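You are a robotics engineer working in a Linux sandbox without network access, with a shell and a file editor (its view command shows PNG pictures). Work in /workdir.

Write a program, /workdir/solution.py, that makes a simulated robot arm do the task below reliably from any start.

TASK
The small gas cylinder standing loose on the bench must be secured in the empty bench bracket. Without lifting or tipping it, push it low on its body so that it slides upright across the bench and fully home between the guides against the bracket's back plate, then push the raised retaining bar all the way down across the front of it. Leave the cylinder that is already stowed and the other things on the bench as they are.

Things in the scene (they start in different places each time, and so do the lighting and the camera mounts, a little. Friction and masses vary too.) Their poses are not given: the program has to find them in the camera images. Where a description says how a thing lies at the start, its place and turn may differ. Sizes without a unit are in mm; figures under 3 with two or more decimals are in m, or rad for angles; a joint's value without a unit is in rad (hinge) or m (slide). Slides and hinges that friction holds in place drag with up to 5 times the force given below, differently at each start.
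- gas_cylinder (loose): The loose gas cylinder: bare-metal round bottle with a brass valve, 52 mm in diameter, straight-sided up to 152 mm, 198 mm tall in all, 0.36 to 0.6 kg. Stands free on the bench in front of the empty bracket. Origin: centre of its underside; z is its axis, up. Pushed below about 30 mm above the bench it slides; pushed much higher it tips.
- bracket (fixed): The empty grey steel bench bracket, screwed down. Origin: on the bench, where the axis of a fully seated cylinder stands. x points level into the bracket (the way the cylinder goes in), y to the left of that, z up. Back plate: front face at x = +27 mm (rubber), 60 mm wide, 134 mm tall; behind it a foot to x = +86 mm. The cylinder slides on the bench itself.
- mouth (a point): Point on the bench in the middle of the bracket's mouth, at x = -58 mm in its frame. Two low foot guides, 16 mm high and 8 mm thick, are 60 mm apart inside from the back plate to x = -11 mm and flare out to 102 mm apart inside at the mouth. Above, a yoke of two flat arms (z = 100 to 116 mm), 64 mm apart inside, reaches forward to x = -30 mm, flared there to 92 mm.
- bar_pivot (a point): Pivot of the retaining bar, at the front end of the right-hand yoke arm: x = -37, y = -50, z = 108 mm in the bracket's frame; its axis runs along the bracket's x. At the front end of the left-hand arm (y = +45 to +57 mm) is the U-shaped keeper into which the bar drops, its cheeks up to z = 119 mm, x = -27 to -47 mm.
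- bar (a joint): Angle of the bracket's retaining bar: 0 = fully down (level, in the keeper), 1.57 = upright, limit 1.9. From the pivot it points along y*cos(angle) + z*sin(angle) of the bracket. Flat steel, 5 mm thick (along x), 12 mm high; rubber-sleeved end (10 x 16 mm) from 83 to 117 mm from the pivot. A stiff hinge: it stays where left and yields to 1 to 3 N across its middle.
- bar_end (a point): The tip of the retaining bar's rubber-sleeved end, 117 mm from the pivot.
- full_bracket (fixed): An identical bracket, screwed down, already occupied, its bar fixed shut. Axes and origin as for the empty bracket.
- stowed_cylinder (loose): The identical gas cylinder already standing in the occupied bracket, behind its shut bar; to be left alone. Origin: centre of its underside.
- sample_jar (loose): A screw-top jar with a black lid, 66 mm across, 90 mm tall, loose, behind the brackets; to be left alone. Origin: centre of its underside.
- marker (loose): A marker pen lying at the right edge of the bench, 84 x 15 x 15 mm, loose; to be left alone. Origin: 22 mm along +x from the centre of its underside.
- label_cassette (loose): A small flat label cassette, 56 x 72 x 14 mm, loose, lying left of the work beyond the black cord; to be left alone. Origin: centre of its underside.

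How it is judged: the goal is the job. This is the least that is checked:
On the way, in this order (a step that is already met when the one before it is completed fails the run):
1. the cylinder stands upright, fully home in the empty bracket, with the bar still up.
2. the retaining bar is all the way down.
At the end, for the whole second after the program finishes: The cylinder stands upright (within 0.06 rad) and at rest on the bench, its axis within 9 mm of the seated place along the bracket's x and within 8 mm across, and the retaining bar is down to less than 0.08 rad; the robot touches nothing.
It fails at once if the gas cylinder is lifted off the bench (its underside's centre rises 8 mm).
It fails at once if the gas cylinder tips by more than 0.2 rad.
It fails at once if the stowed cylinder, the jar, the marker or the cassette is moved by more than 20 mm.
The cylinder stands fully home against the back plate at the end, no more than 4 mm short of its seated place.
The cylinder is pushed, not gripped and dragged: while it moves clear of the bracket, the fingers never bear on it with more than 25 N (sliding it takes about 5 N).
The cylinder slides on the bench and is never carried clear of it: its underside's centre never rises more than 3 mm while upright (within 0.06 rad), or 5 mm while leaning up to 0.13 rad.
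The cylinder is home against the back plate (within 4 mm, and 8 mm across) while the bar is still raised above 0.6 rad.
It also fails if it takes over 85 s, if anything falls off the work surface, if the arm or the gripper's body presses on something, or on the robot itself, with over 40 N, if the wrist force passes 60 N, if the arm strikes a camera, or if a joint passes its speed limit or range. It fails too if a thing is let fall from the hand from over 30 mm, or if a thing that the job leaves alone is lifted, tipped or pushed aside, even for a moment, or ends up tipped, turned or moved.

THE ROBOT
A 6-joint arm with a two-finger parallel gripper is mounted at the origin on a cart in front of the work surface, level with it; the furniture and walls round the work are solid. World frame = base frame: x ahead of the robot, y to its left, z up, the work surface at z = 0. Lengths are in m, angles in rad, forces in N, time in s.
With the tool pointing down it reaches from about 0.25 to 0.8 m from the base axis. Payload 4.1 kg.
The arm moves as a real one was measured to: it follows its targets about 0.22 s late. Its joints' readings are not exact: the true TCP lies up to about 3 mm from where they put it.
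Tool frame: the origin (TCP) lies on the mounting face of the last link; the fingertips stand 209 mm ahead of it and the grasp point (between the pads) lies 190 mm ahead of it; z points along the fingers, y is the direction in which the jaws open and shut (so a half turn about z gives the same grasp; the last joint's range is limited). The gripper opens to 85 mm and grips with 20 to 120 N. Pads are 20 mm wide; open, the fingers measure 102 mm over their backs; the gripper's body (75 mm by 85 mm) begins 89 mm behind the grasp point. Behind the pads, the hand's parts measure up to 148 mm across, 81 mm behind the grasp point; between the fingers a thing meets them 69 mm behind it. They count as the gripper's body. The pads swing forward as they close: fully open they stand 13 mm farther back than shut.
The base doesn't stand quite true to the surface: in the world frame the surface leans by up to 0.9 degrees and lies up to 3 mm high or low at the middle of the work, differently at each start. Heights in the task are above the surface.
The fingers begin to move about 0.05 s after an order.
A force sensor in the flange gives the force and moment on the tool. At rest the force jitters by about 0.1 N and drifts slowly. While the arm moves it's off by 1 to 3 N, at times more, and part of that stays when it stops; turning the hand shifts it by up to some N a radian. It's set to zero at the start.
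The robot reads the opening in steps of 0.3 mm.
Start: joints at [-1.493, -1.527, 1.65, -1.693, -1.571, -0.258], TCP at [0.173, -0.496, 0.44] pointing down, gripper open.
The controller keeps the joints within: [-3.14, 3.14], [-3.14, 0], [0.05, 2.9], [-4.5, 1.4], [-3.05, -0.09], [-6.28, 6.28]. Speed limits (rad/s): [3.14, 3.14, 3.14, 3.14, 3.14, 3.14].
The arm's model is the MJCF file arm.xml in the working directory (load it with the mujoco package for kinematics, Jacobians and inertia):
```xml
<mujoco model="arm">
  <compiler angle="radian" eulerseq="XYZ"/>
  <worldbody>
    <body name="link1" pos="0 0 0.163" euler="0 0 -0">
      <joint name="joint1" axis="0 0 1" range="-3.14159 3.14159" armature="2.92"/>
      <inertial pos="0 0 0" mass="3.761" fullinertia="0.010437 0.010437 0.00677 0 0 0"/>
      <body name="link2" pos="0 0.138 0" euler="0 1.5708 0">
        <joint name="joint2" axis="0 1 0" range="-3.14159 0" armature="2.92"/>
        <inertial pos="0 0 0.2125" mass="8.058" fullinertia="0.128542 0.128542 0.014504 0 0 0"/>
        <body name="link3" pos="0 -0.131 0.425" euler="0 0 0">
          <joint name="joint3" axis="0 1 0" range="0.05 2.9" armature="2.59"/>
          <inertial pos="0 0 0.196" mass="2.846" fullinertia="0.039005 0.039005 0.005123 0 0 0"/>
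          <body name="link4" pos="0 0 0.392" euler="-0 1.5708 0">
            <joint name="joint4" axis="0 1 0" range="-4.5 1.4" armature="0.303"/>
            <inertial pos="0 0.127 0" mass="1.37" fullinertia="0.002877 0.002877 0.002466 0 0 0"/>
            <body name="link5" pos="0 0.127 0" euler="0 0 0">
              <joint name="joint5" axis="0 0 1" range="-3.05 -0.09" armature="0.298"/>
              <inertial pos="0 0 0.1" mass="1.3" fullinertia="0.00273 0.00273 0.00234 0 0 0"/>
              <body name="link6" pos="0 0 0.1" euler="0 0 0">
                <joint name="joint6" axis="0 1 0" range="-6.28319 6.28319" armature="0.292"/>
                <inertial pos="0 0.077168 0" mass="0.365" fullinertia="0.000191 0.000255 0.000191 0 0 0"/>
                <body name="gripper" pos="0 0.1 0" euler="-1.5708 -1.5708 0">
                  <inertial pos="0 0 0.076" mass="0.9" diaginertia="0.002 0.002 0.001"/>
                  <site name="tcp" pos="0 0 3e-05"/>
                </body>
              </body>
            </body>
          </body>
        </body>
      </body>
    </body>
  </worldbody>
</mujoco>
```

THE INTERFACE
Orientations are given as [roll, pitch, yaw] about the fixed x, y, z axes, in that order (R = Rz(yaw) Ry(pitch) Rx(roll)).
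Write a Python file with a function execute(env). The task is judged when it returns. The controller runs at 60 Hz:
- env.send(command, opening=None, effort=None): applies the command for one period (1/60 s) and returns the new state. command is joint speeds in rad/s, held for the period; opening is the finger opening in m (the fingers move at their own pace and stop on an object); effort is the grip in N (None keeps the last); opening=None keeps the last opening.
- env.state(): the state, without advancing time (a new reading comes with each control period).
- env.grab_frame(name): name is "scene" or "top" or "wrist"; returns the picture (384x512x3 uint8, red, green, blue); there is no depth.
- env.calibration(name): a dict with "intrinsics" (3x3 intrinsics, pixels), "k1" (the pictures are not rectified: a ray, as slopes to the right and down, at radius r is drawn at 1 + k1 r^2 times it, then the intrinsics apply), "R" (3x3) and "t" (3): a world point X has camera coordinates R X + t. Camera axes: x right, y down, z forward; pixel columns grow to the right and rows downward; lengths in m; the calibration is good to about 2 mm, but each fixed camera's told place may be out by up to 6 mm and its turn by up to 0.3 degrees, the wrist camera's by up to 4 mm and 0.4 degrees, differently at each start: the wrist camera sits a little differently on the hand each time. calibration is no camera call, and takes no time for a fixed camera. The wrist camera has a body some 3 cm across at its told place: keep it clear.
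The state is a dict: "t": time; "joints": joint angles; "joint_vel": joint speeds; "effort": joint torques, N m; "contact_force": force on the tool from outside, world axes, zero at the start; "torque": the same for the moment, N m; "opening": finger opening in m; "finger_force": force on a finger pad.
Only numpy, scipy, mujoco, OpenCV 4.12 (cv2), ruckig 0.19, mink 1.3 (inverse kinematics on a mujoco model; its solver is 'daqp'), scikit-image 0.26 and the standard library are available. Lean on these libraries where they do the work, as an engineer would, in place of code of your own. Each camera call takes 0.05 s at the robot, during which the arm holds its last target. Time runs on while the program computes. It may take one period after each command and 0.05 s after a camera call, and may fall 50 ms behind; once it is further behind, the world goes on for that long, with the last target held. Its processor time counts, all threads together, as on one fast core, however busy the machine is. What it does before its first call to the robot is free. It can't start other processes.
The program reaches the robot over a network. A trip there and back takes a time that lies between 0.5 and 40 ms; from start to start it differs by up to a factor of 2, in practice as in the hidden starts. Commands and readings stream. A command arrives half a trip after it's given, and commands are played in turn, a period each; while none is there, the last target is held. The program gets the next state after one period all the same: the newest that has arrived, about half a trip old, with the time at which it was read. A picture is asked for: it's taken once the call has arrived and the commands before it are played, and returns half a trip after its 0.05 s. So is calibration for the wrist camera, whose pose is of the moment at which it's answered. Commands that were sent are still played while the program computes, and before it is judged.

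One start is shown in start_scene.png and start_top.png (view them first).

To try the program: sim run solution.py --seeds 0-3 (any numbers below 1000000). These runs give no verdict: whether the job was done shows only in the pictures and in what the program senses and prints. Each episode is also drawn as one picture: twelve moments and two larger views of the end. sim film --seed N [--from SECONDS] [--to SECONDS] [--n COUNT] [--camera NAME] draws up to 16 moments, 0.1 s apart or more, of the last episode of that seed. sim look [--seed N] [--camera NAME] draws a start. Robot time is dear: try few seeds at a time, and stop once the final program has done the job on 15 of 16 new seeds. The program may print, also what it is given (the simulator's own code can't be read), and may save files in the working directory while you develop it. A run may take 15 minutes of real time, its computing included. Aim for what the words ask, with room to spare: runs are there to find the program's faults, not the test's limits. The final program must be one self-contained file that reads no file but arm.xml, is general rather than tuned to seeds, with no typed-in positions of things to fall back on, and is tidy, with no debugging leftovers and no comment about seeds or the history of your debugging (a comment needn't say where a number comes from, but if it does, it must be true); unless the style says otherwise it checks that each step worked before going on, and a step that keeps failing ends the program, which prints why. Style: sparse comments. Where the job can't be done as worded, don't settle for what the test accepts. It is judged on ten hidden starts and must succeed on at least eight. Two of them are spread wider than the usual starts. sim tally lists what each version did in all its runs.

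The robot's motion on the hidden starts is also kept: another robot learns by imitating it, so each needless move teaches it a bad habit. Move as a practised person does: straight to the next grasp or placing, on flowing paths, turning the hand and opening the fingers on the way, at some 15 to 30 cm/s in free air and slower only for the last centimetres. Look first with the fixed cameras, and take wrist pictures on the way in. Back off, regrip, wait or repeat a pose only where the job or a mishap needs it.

View /workdir/start_scene.png

View /workdir/start_top.png

```bash
cd /workdir; ls -la; cat arm.xml | head -5; sim --help; sim run --help; sim look --help; sim film --help; nproc; python -V
```

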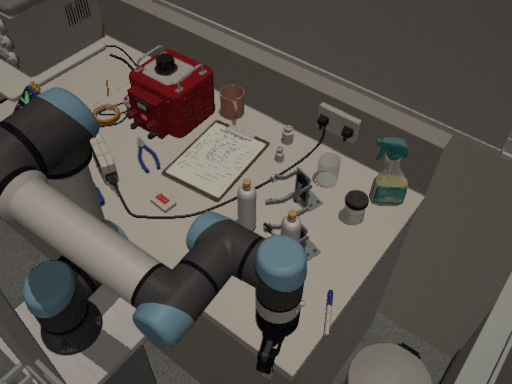

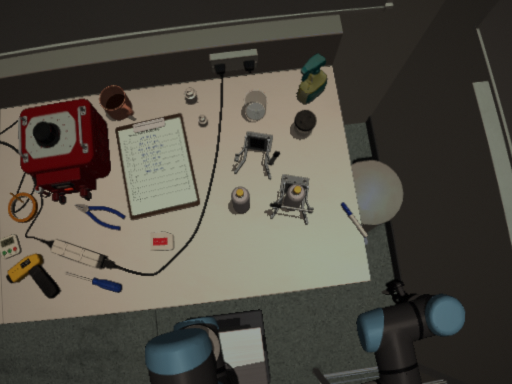

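```text
total 532
drwxr-xr-x  3 agent agent   4096 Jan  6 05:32 .
drwxr-xr-x 23 root  root    4096 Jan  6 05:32 ..
-rw-r--r--  1 agent agent   1907 Jan  1  1970 arm.xml
drwxr-xr-x  2 agent agent   4096 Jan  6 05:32 pics
-rw-r--r--  1 agent agent 297666 Jan  1  1970 start_scene.png
-rw-r--r--  1 agent agent 228344 Jan  1  1970 start_top.png
<mujoco model="arm">
  <compiler angle="radian" eulerseq="XYZ"/>
  <worldbody>
    <body name="link1" pos="0 0 0.163" euler="0 0 -0">
      <joint name="joint1" axis="0 0 1" range="-3.14159 3.14159" armature="2.92"/>
usage: sim [-h] {run,look,film,tally} ...

positional arguments:
  {run,look,film,tally}

options:
  -h, --help            show this help message and exit
usage: sim run [-h] [--seeds SEEDS] [--film] program

positional arguments:
  program

options:
  -h, --help     show this help message and exit
  --seeds SEEDS
  --film
usage: sim look [-h] [--seed SEED] [--camera CAMERA]

options:
  -h, --help       show this help message and exit
  --seed SEED
  --camera CAMERA
usage: sim film [-h] [--seed SEED] [--from START] [--to STOP] [--n N]
                [--camera CAMERA]

options:
  -h, --help       show this help message and exit
  --seed SEED
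  --from START
  --to STOP
  --n N
  --camera CAMERA
4
Python 3.13.15
```

```bash
cd /workdir; mkdir -p data; cat > grab.py <<'E'
import numpy as np, pickle, time, os
def execute(env):
    d={}
    for c in ("scene","top","wrist"):
        d[c]=(env.grab_frame(c),env.calibration(c))
    d['state']=env.state()
    n=len(os.listdir('data'))
    print(n,d['state'])
    for c in ("scene","top","wrist"): print(c,d[c][1])
    pickle.dump(d,open(f'data/start_{time.time():.3f}.pkl','wb'))
E
time sim run grab.py --seeds 0; ls data pics; time sim look --seed 1 --camera top; sim look --seed 1 --camera wrist; ls pics
```

```text
seed 0: ran (1.51 s)
  peaks (forces smoothed over 0.04 s; joint_speed as a share of its limit): {'wrist_N': 0.03, 'joint_speed': 0.0}
  printed:
    0 {'t': 0.2, 'joints': array([-1.493112, -1.52712 ,  1.649592, -1.693152, -1.5708  , -0.25812 ]), 'joint_vel': array([ 0.00025742,  0.00122808, -0.00150001,  0.00118352,  0.00215365,
            0.00035234]), 'effort': array([-1.25391599e-01, -2.44943580e+01, -2.29962922e+01, -2.53121550e+00,
           -9.57924974e-03, -1.61908989e-02]), 'contact_force': array([-0.22231416, -0.0509412 , -0.24185566]), 'torque': array([ 0.00045636, -0.01117488,  0.000507  ]), 'finger_force': 0.0, 'opening': 0.08544}
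    scene {'intrinsics': array([[512.74671664,   0.        , 255.75920531],
           [  0.        , 512.74671664, 189.75682097],
           [  0.        ,   0.        ,   1.        ]]), 'k1': -0.04015641037718884, 'R': array([[ 0.59253094, -0.80496871, -0.03053625],
           [-0.61078024, -0.42422861, -0.66856383],
           [ 0.52521861,  0.41479569, -0.74302755]]), 't': array([-0.45359824,  0.34628896,  1.29984773])}
    top {'intrinsics': array([[469.57417047,   0.        , 250.60271215],
           [  0.        , 469.57417047, 184.77448568],
           [  0.        ,   0.        ,   1.        ]]), 'k1': -0.14371196771467076, 'R': array([[-0.00429299, -0.99996453, -0.00724583],
           [-0.97752618,  0.00572368, -0.21073636],
           [ 0.21077036,  0.0061783 , -0.97751608]]), 't': array([-0.14764197,  0.5772015 ,  1.34647836])}
    wrist {'intrinsics': array([[283.91449744,   0.        , 251.31454318],
           [  0.        , 283.91449744, 189.78072159],
           [  0.        ,   0.        ,   1.        ]]), 'k1': 0.0023934990803943937, 'R': array([[-9.44535352e-01, -3.28409289e-01,  5.54206145e-04],
           [-3.17859011e-01,  9.14613492e-01,  2.49895595e-01],
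           [-8.25749193e-02,  2.35859065e-01, -9.68272629e-01]]), 't': array([-0.00564701,  0.47809528,  0.55571525])}
1 run
data:
start_1799213589.150.pkl

pics:
picture: /workdir/pics/look_1.png
picture: /workdir/pics/look_2.png
look_1.png
look_2.png

real	0m4.081s
user	0m0.018s
sys	0m0.004s

real	0m1.725s
user	0m0.015s
sys	0m0.005s
```

View /workdir/pics/look_1.png

View /workdir/pics/look_2.png

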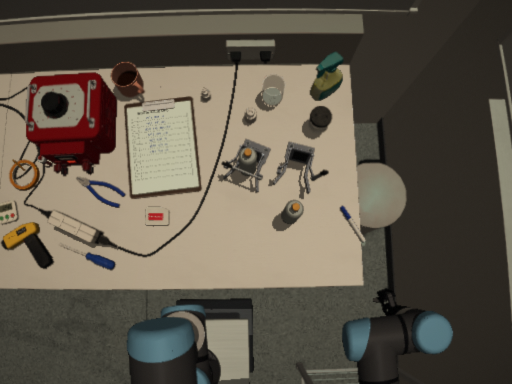

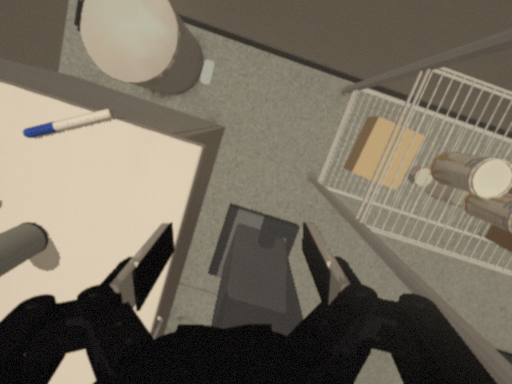

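```bash
cd /workdir; sed -i '/print/d' grab.py; sim run grab.py --seeds 1-11 | tail -3; cat > mont.py <<'E'
import pickle,glob,cv2,numpy as np
fs=sorted(glob.glob('data/start_*'))
def proj(c,X):
    p=c['R']@np.array(X)+c['t'];s=p[:2]/p[2];s=s*(1+c['k1']*s@s if False else 1+c['k1']*(s@s));return (c['intrinsics']@np.r_[s,1])[:2]
for cam in ('top','scene'):
    T=[]
    for f in fs:
        im,c=pickle.load(open(f,'rb'))[cam]
        u,v=proj(c,[0.6,-0.22,0.03]).astype(int)
        T.append(cv2.resize(im[v-80:v+80,u-80:u+80,::-1],None,fx=3,fy=3,interpolation=cv2.INTER_CUBIC))
        print(cam,(-c['R'].T@c['t']).round(3),c['k1'].__round__(3),c['intrinsics'][0,0].round(1))
    cv2.imwrite(f'pics/m_{cam}.png',np.vstack([np.hstack(T[i:i+4]) for i in range(0,12,4)]))
E
python mont.py
```

View /workdir/pics/m_top.png

View /workdir/pics/m_scene.png

```text
seed 11: ran (1.52 s)
  peaks (forces smoothed over 0.04 s; joint_speed as a share of its limit): {'wrist_N': 0.02, 'joint_speed': 0.0}
11 run
top [ 0.28  -0.159  1.437] -0.144 469.6
top [ 0.297 -0.157  1.433] -0.144 469.6
top [ 0.262 -0.181  1.457] -0.144 469.6
top [ 0.259 -0.172  1.447] -0.144 469.6
top [ 0.294 -0.156  1.431] -0.144 469.6
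top [ 0.279 -0.182  1.462] -0.144 469.6
top [ 0.256 -0.178  1.455] -0.144 469.6
top [ 0.27  -0.166  1.426] -0.144 469.6
top [ 0.262 -0.151  1.449] -0.144 469.6
top [ 0.248 -0.154  1.423] -0.144 469.6
top [ 0.268 -0.157  1.455] -0.144 469.6
top [ 0.283 -0.172  1.464] -0.144 469.6
scene [-0.202 -0.757  1.183] -0.04 512.7
scene [-0.172 -0.728  1.198] -0.04 512.7
scene [-0.211 -0.76   1.185] -0.04 512.7
scene [-0.216 -0.741  1.182] -0.04 512.7
scene [-0.181 -0.722  1.221] -0.04 512.7
scene [-0.172 -0.723  1.22 ] -0.04 512.7
scene [-0.196 -0.735  1.179] -0.04 512.7
scene [-0.225 -0.755  1.171] -0.04 512.7
scene [-0.211 -0.727  1.21 ] -0.04 512.7
scene [-0.222 -0.718  1.202] -0.04 512.7
scene [-0.194 -0.709  1.196] -0.04 512.7
scene [-0.204 -0.733  1.19 ] -0.04 512.7
```

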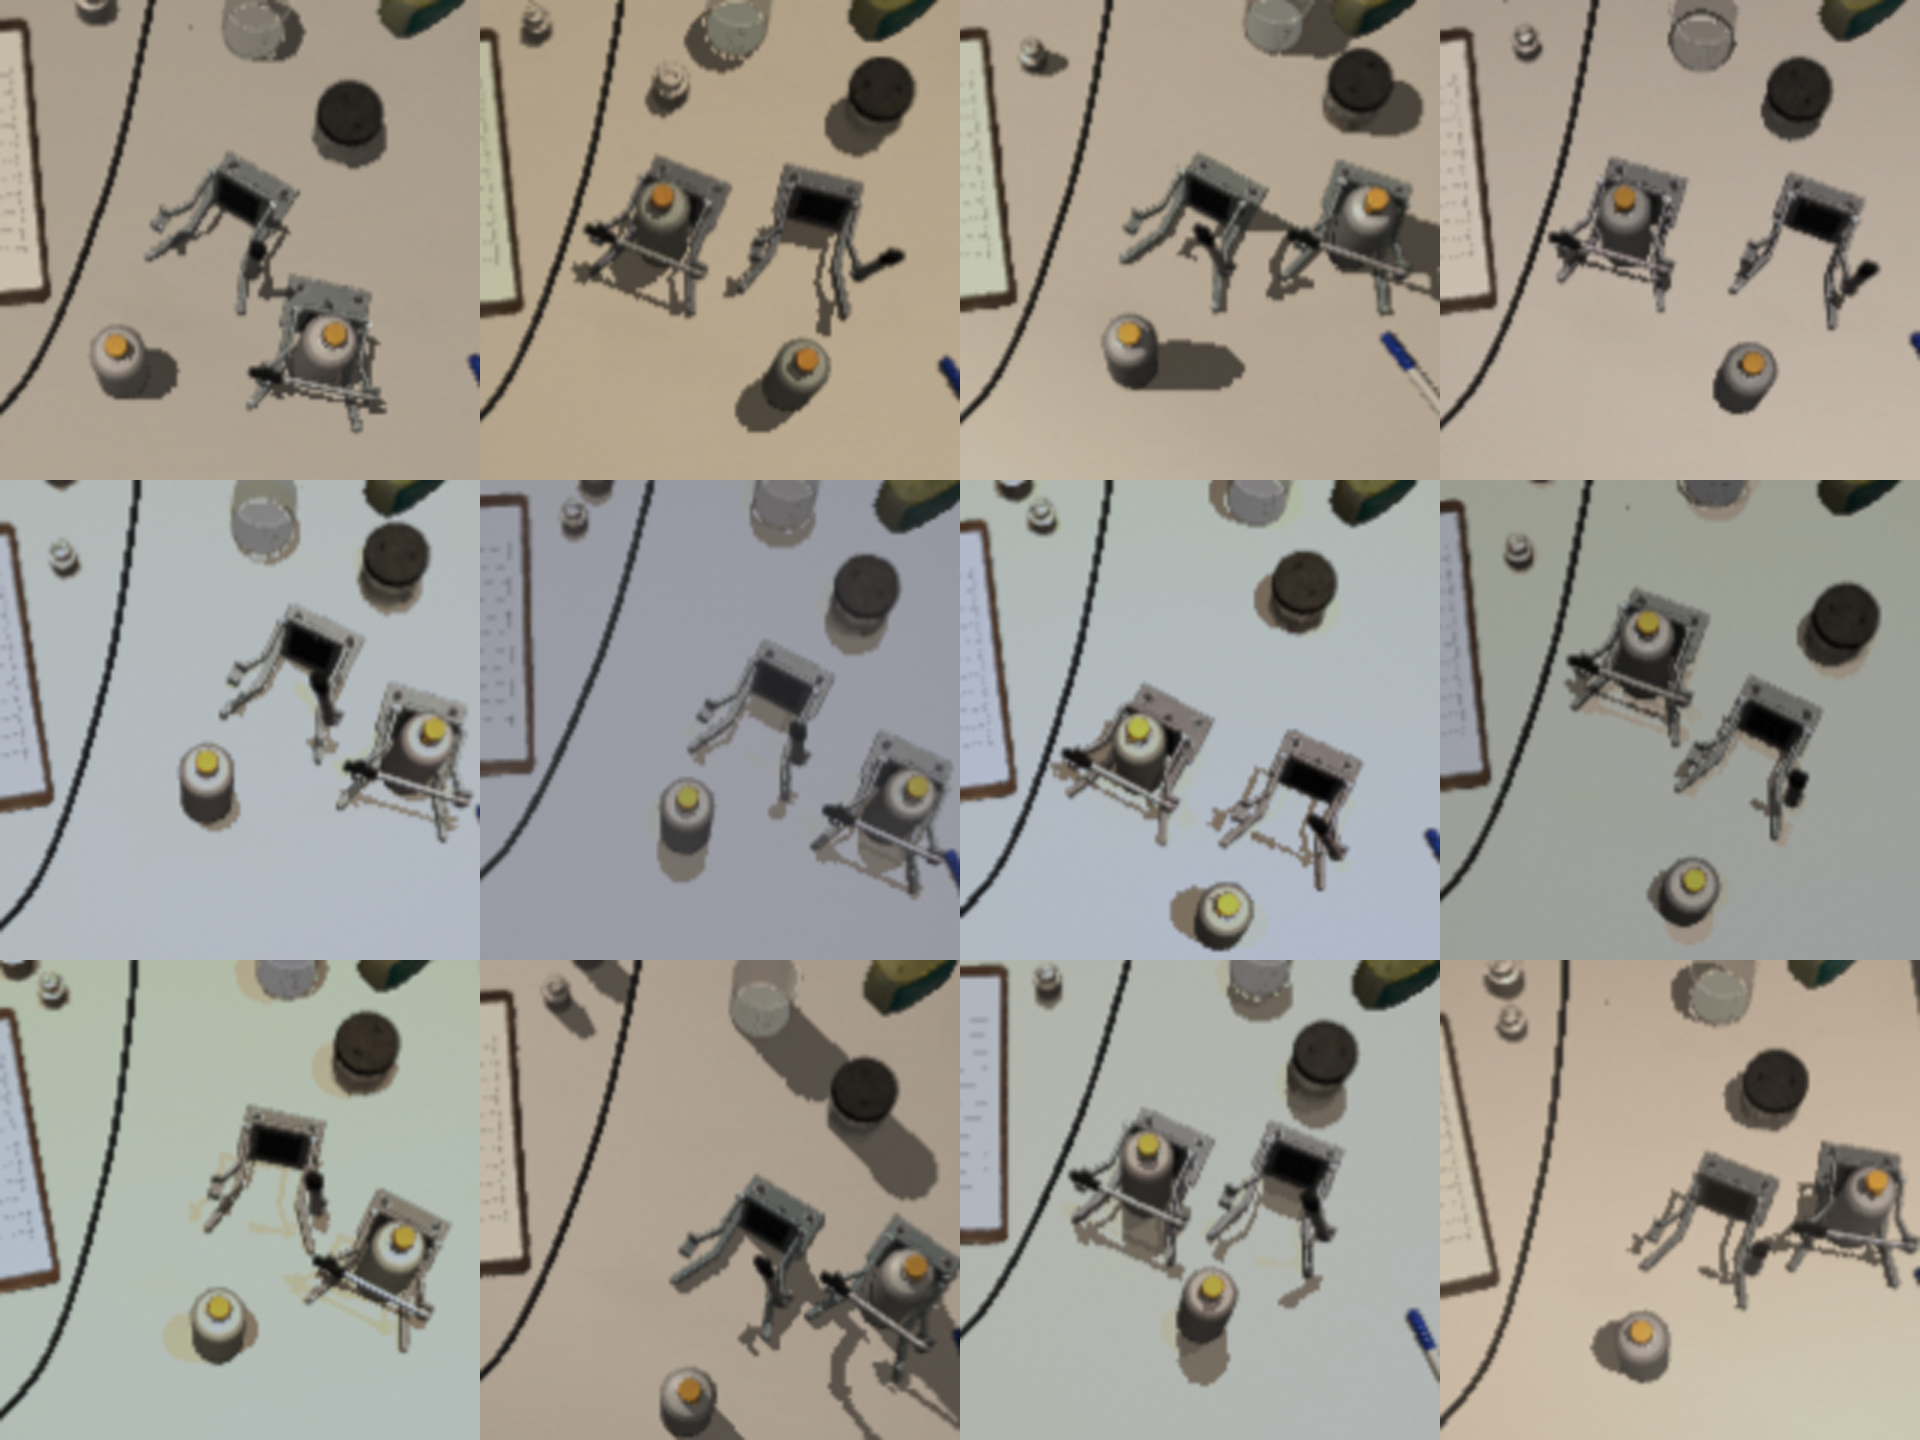

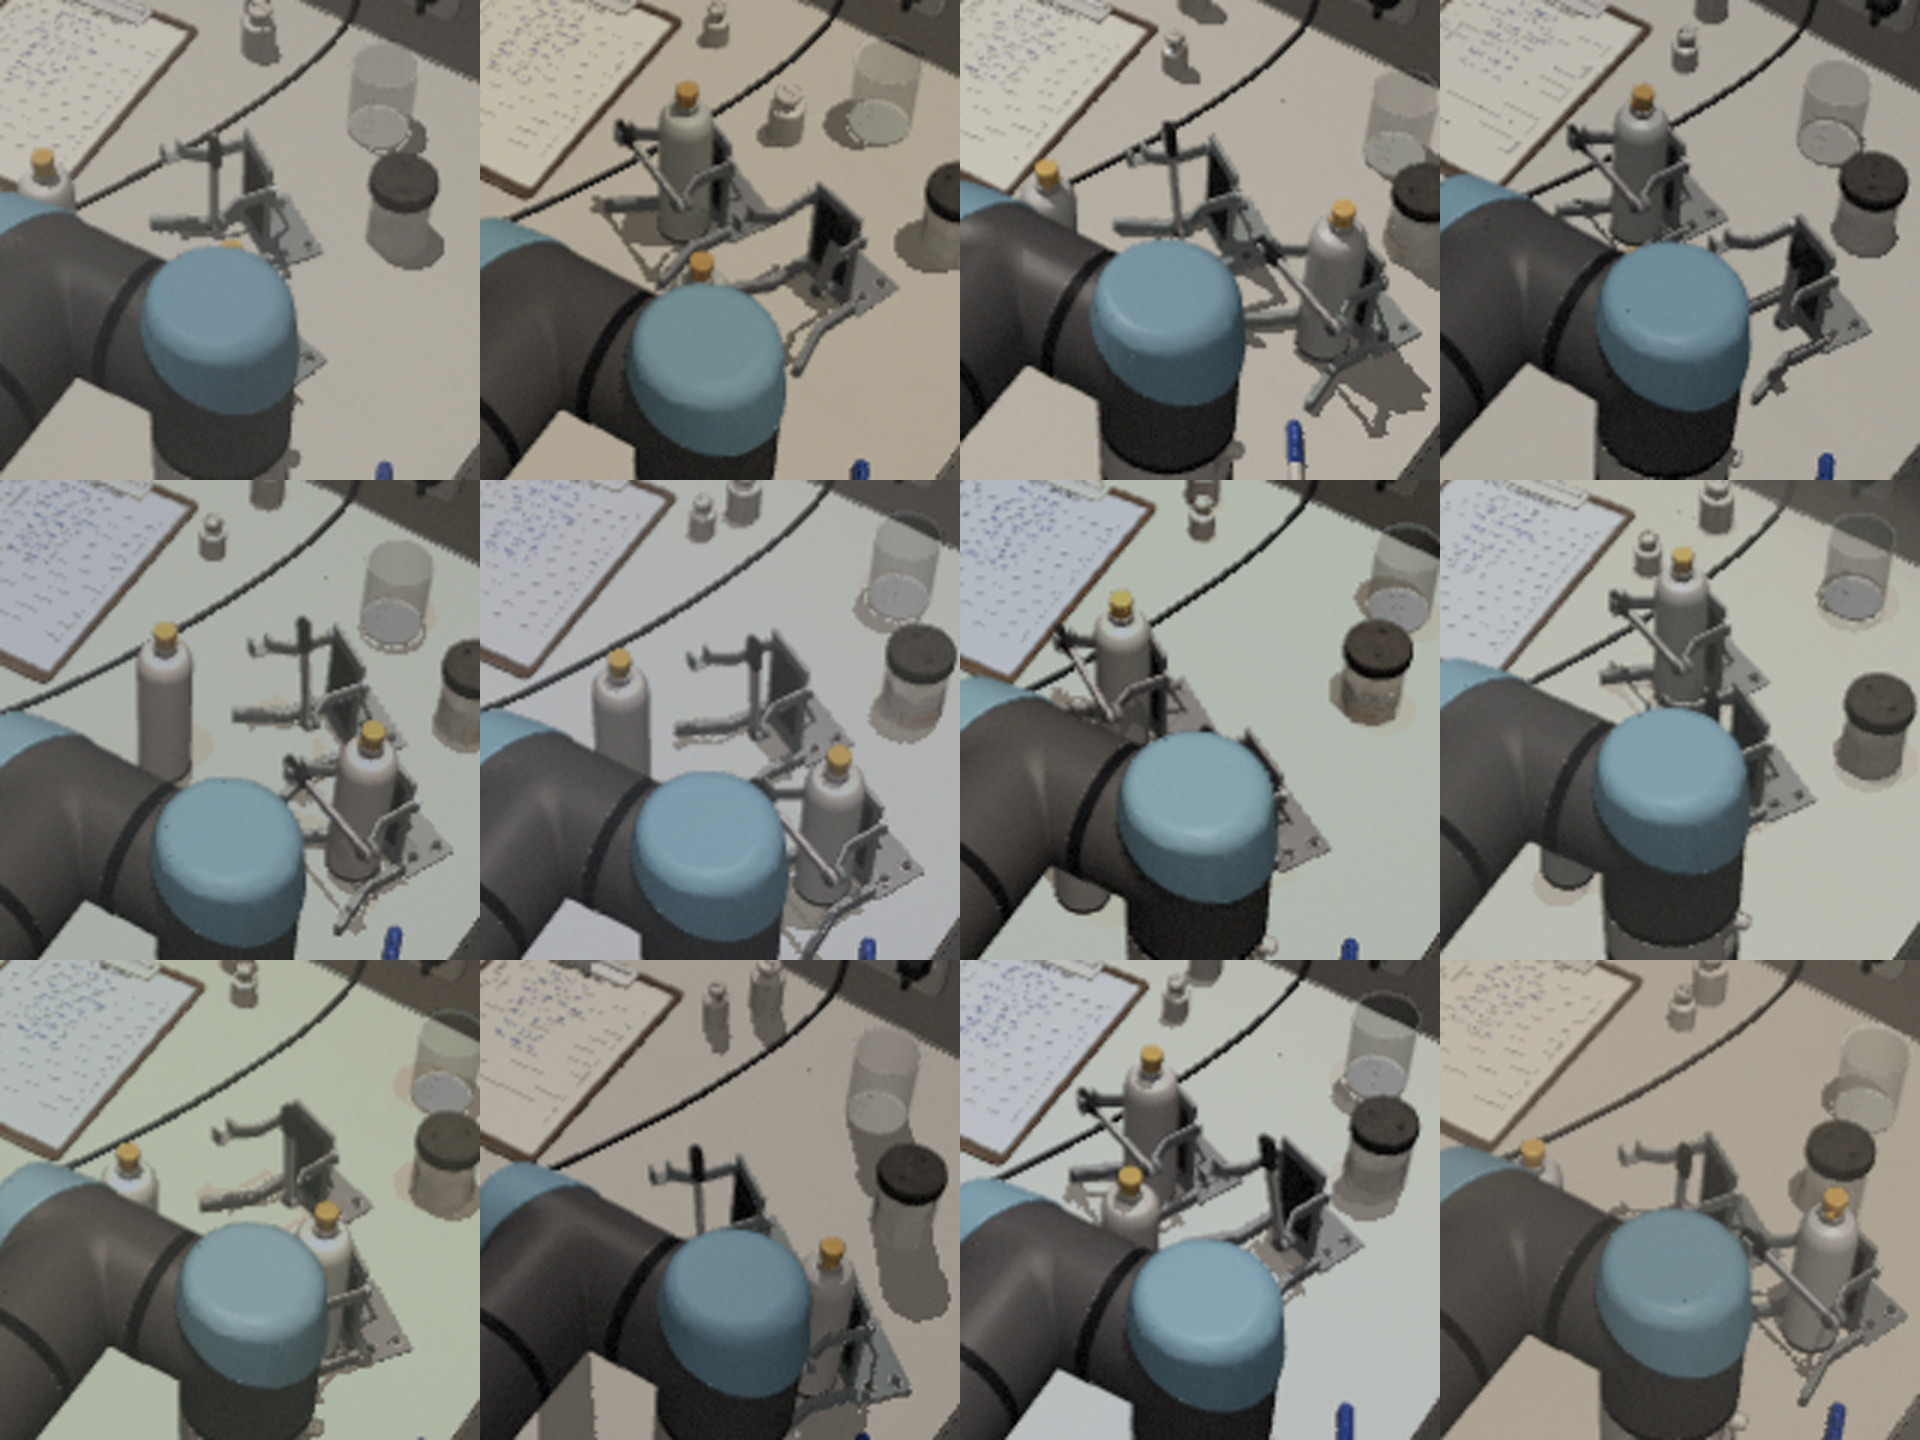

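```bash
cd /workdir; cat > kin.py <<'E'
import pickle,glob,cv2,numpy as np,mujoco
from scipy.spatial.transform import Rotation as Ro
np.set_printoptions(precision=4,suppress=True,linewidth=150)
m=mujoco.MjModel.from_xml_path('arm.xml');d=mujoco.MjData(m)
def fk(q):
    d.qpos[:]=q;mujoco.mj_kinematics(m,d);mujoco.mj_comPos(m,d);return d.site_xpos[0].copy(),d.site_xmat[0].reshape(3,3).copy()
fs=sorted(glob.glob('data/start_*'))
for f in fs:
    D=pickle.load(open(f,'rb'));p,R=fk(D['state']['joints']);c=D['wrist'][1]
    im,ct=D['top'];hsv=cv2.cvtColor(im,cv2.COLOR_RGB2HSV)
    mk=((hsv[...,0]>10)&(hsv[...,0]<40)&(hsv[...,1]>130)&(hsv[...,2]>110)).astype(np.uint8)
    n,l,s,cen=cv2.connectedComponentsWithStats(mk);o=[]
    for i in range(1,n):
        if s[i,4]>15 and cen[i,0]>200:
            r=cv2.undistortPoints(cen[i][None,None],ct['intrinsics'],np.array([ct['k1'],0,0,0]))[0,0];r=ct['R'].T@np.r_[r,1];C=-ct['R'].T@ct['t'];o.append(((C+r*(0.195-C[2])/r[2])[:2],int(s[i,4])))
    print(R.T@(-c['R'].T@c['t']-p),Ro.from_matrix(R.T@c['R'].T).as_rotvec(),o)
print(p,R,R.T@c['R'].T)
def ik(P,Rd,q):
    for i in range(200):
        p,R=fk(q);J=np.zeros((6,6));mujoco.mj_jacSite(m,d,J[:3],J[3:],0)
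        e=np.r_[P-p,Ro.from_matrix(Rd@R.T).as_rotvec()];dq=np.linalg.solve(J.T@J+1e-4*np.eye(6),J.T@e);q=q+dq*min(1,.1/abs(dq).max())
    return q,np.linalg.norm(e),np.linalg.svd(J)[1][-1]
for tip in ([.37,-.17,.02],[.36,-.27,.02],[.40,-.1,.02],[.33,-.15,.02],[.62,-.3,.02]):
  for yaw in (0,-.5):
   for th in (25,35,45):
    t=np.radians(th);z=np.array([np.sin(t),0,-np.cos(t)]);y=np.array([0,1,0.]);Rd=Ro.from_euler('z',yaw).as_matrix()@np.c_[np.cross(y,z),y,z]
    q,e,s=ik(np.array(tip)-.209*Rd[:,2],Rd,D['state']['joints']);print(tip,yaw,th,q,round(e,4),round(s,3),d.xpos[4],d.xpos[5],d.xpos[6])
E
python kin.py
```

```text
[0.0768 0.0061 0.021 ] [-0.1985 -0.1979  1.5629] [(array([ 0.4776, -0.2948]), 41), (array([ 0.468 , -0.0993]), 41)]
[0.0768 0.0061 0.021 ] [-0.1986 -0.1979  1.5629] [(array([ 0.6081, -0.1593]), 35), (array([ 0.4567, -0.2853]), 40)]
[0.0768 0.0061 0.0211] [-0.1986 -0.1979  1.5629] [(array([ 0.5975, -0.3769]), 45), (array([ 0.4783, -0.1448]), 41)]
[0.0768 0.0061 0.021 ] [-0.1986 -0.1978  1.5629] [(array([ 0.6037, -0.1623]), 39), (array([ 0.4475, -0.2766]), 40)]
[0.0768 0.0061 0.021 ] [-0.1985 -0.1979  1.5629] [(array([ 0.5444, -0.3834]), 36), (array([ 0.5291, -0.1773]), 36)]
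[0.0768 0.0061 0.021 ] [-0.1986 -0.1979  1.5629] [(array([ 0.5134, -0.3951]), 24)]
[0.0768 0.0061 0.021 ] [-0.1986 -0.1979  1.563 ] [(array([ 0.5569, -0.1554]), 36), (array([ 0.3927, -0.2296]), 40)]
[0.0768 0.0061 0.021 ] [-0.1986 -0.1979  1.5629] [(array([ 0.6553, -0.183 ]), 36), (array([ 0.4182, -0.22  ]), 39)]
[0.0768 0.0061 0.021 ] [-0.1986 -0.1979  1.5629] [(array([ 0.5133, -0.3547]), 38), (array([ 0.4643, -0.1807]), 39)]
[0.0768 0.0061 0.021 ] [-0.1985 -0.1979  1.5629] [(array([ 0.5034, -0.3861]), 38), (array([ 0.3892, -0.184 ]), 39)]
[0.0768 0.0061 0.021 ] [-0.1985 -0.1979  1.5629] [(array([ 0.611 , -0.1602]), 31), (array([ 0.4831, -0.2282]), 35)]
[0.0768 0.0061 0.021 ] [-0.1986 -0.1979  1.5629] [(array([ 0.5605, -0.3951]), 40), (array([ 0.448 , -0.1613]), 35)]
[ 0.173  -0.4957  0.4396] [[ 0.3295 -0.9442 -0.    ]
 [-0.9442 -0.3295  0.0001]
 [-0.0001 -0.     -1.    ]] [[-0.0012 -0.9683 -0.2498]
 [ 1.     -0.0013  0.0003]
 [-0.0006 -0.2498  0.9683]]
[0.37, -0.17, 0.02] 0 25 [-1.0914 -1.783   2.6522 -2.6519 -1.1864  2.0916] 0.0 0.114 [ 0.0816 -0.1418  0.279 ] [ 0.1943 -0.0833  0.279 ] [ 0.2394 -0.17    0.3001]
[0.37, -0.17, 0.02] 0 35 [-1.2712 -1.8102  2.7785 -2.7428 -0.9908  1.9313] 0.0 0.076 [ 0.0425 -0.1139  0.2529] [ 0.1638 -0.0764  0.2529] [ 0.1927 -0.17    0.2731]
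[0.37, -0.17, 0.02] 0 45 [-1.4721 -1.7955  2.8913 -2.7648 -0.7903  1.7099] 0.0 0.046 [ 0.0153 -0.0835  0.2287] [ 0.1417 -0.071   0.2287] [ 0.1515 -0.17    0.2385]
[0.37, -0.17, 0.02] -0.5 25 [-0.9029 -1.7478  2.7059 -2.9342 -1.4043  2.773 ] 0.0 0.112 [ 0.0988 -0.1139  0.2607] [ 0.1985 -0.0352  0.2607] [ 0.2554 -0.1074  0.3001]
[0.37, -0.17, 0.02] -0.5 35 [-0.9973 -1.6631  2.8638 -3.3232 -1.2937  2.7232] 0.0 0.072 [ 0.0616 -0.0824  0.2207] [ 0.1682 -0.0135  0.2207] [ 0.2144 -0.085   0.2731]
[0.37, -0.17, 0.02] -0.5 45 [-1.1347 -1.1305  3.0248 -4.143  -1.1381  2.6615] 0.0 0.032 [ 0.0302 -0.0483  0.1758] [0.1453 0.0054 0.1758] [ 0.1782 -0.0652  0.2385]
[0.36, -0.27, 0.02] 0 25 [-1.2544 -1.6207  2.4992 -2.5934 -1.1575  1.9175] 0.0 0.151 [ 0.0779 -0.2155  0.2857] [ 0.1986 -0.1759  0.2857] [ 0.2294 -0.27    0.3001]
[0.36, -0.27, 0.02] 0 35 [-1.3993 -1.6163  2.5996 -2.673  -0.9702  1.7791] 0.0 0.118 [ 0.0407 -0.1938  0.2613] [ 0.1658 -0.1722  0.2613] [ 0.1827 -0.27    0.2731]
[0.36, -0.27, 0.02] 0 45 [-1.5433 -1.5666  2.683  -2.7148 -0.7858  1.6097] 0.0 0.09 [ 0.0118 -0.1736  0.2358] [ 0.1387 -0.1701  0.2358] [ 0.1415 -0.27    0.2385]
[0.36, -0.27, 0.02] -0.5 25 [-1.1319 -1.6285  2.5944 -2.8965 -1.3185  2.5558] 0.0 0.139 [ 0.0907 -0.1766  0.2649] [ 0.2056 -0.1227  0.2649] [ 0.2454 -0.2074  0.3001]
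[0.36, -0.27, 0.02] -0.5 35 [-1.243  -1.5741  2.7425 -3.2153 -1.1723  2.4965] 0.0 0.101 [ 0.0556 -0.1418  0.2273] [ 0.1758 -0.1009  0.2273] [ 0.2044 -0.185   0.2731]
[0.36, -0.27, 0.02] -0.5 45 [-1.3808 -1.339   2.8791 -3.6777 -0.994   2.4332] 0.0 0.069 [ 0.0276 -0.1064  0.1848] [ 0.1523 -0.0824  0.1848] [ 0.1682 -0.1652  0.2385]
[0.4, -0.1, 0.02] 0 25 [-0.8406 -1.7639  2.6749 -2.7834 -1.2505  2.3501] 0.0 0.113 [ 0.1111 -0.1136  0.2704] [ 0.2057 -0.0289  0.2704] [ 0.2694 -0.1     0.3001]
[0.4, -0.1, 0.02] 0 35 [-1.0029 -1.7607  2.8233 -2.9936 -1.0661  2.2325] 0.0 0.072 [ 0.0653 -0.0894  0.2379] [ 0.1724 -0.0211  0.2379] [ 0.2227 -0.1     0.2731]
[0.4, -0.1, 0.02] 0 45 [-1.2069 -1.6231  2.9726 -3.2622 -0.8489  2.0649] 0.0 0.036 [ 0.0293 -0.0572  0.205 ] [ 0.1479 -0.012   0.205 ] [ 0.1815 -0.1     0.2385]
[0.4, -0.1, 0.02] -0.5 25 [-0.6145 -1.6951  2.6802 -2.9898 -1.5225  3.0377] 0.0 0.124 [ 0.138  -0.0888  0.258 ] [0.2113 0.0149 0.258 ] [ 0.2854 -0.0374  0.3001]
[0.4, -0.1, 0.02] -0.5 35 [-0.6403 -1.5739  2.8225 -3.4257 -1.4905  3.0264] 0.0 0.088 [ 0.1027 -0.0678  0.2162] [0.1785 0.0341 0.2162] [ 0.2444 -0.015   0.2731]
[0.4, -0.1, 0.02] -0.5 45 [-0.676  -1.1502  2.9404 -4.1386 -1.4467  3.0165] 0.0 0.055 [ 0.0732 -0.0497  0.1684] [0.1526 0.0493 0.1684] [0.2082 0.0048 0.2385]
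[0.33, -0.15, 0.02] 0 25 [-1.2119 -1.9987  2.7437 -2.4782 -1.164   1.9633] 0.0 0.084 [ 0.0458 -0.1022  0.2839] [ 0.1647 -0.0576  0.2839] [ 0.1994 -0.15    0.3001]
[0.33, -0.15, 0.02] 0 35 [-1.4526 -2.1428  2.8525 -2.3629 -0.9648  1.7147] 0.0 0.051 [ 0.0149 -0.066   0.2649] [ 0.141  -0.051   0.2649] [ 0.1527 -0.15    0.2731]
[0.33, -0.15, 0.02] 0 45 [-1.7311 -2.3511  2.9188 -1.9801 -0.7981  1.346 ] 0.0 0.032 [ 0.0019 -0.0322  0.2543] [ 0.1272 -0.0525  0.2543] [ 0.1115 -0.15    0.2385]
[0.33, -0.15, 0.02] -0.5 25 [-0.9999 -1.963   2.8092 -2.8055 -1.3668  2.682 ] 0.0 0.079 [ 0.0585 -0.0781  0.2622] [ 0.1654 -0.0095  0.2622] [ 0.2154 -0.0874  0.3001]
[0.33, -0.15, 0.02] -0.5 35 [-1.1602 -2.0082  2.9777 -3.0455 -1.2113  2.5751] 0.0 0.034 [ 0.0231 -0.0355  0.2247] [0.1395 0.0152 0.2247] [ 0.1744 -0.065   0.2731]
[0.33, -0.15, 0.02] -0.5 45 [-1.4877 -3.0366  3.0806 -2.1182 -0.9394  2.3215] 0.0 0.005 [0.0044 0.0315 0.1903] [0.131  0.0421 0.1903] [ 0.1382 -0.0452  0.2385]
[0.62, -0.3, 0.02] 0 25 [-0.7855 -1.1192  1.9026 -2.6727 -1.2673  2.4052] 0.0 0.256 [ 0.3324 -0.3226  0.2688] [ 0.4223 -0.2328  0.2688] [ 0.4894 -0.3     0.3001]
[0.62, -0.3, 0.02] 0 35 [-0.8488 -1.1078  2.0288 -2.9252 -1.1258  2.3924] 0.0 0.257 [ 0.2875 -0.3158  0.2311] [ 0.3828 -0.2319  0.2311] [ 0.4427 -0.3     0.2731]
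[0.62, -0.3, 0.02] 0 45 [-0.9124 -1.0491  2.126  -3.1967 -0.9773  2.4011] 0.0 0.229 [ 0.2488 -0.3102  0.1863] [ 0.3493 -0.2325  0.1863] [ 0.4015 -0.3     0.2385]
[0.62, -0.3, 0.02] -0.5 25 [-0.6815 -1.1215  1.9446 -2.8239 -1.4945  2.9768] 0.0 0.254 [ 0.3548 -0.2788  0.2584] [ 0.4348 -0.1801  0.2584] [ 0.5054 -0.2374  0.3001]
[0.62, -0.3, 0.02] -0.5 35 [-0.6985 -1.1002  2.0788 -3.151  -1.4575  2.9783] 0.0 0.256 [ 0.3196 -0.2593  0.2165] [ 0.4013 -0.162   0.2165] [ 0.4644 -0.215   0.2731]
[0.62, -0.3, 0.02] -0.5 45 [-0.7165 -1.0268  2.1781 -3.4957 -1.4183  2.9873] 0.0 0.246 [ 0.2909 -0.244   0.1686] [ 0.3743 -0.1483  0.1686] [ 0.4282 -0.1952  0.2385]
```

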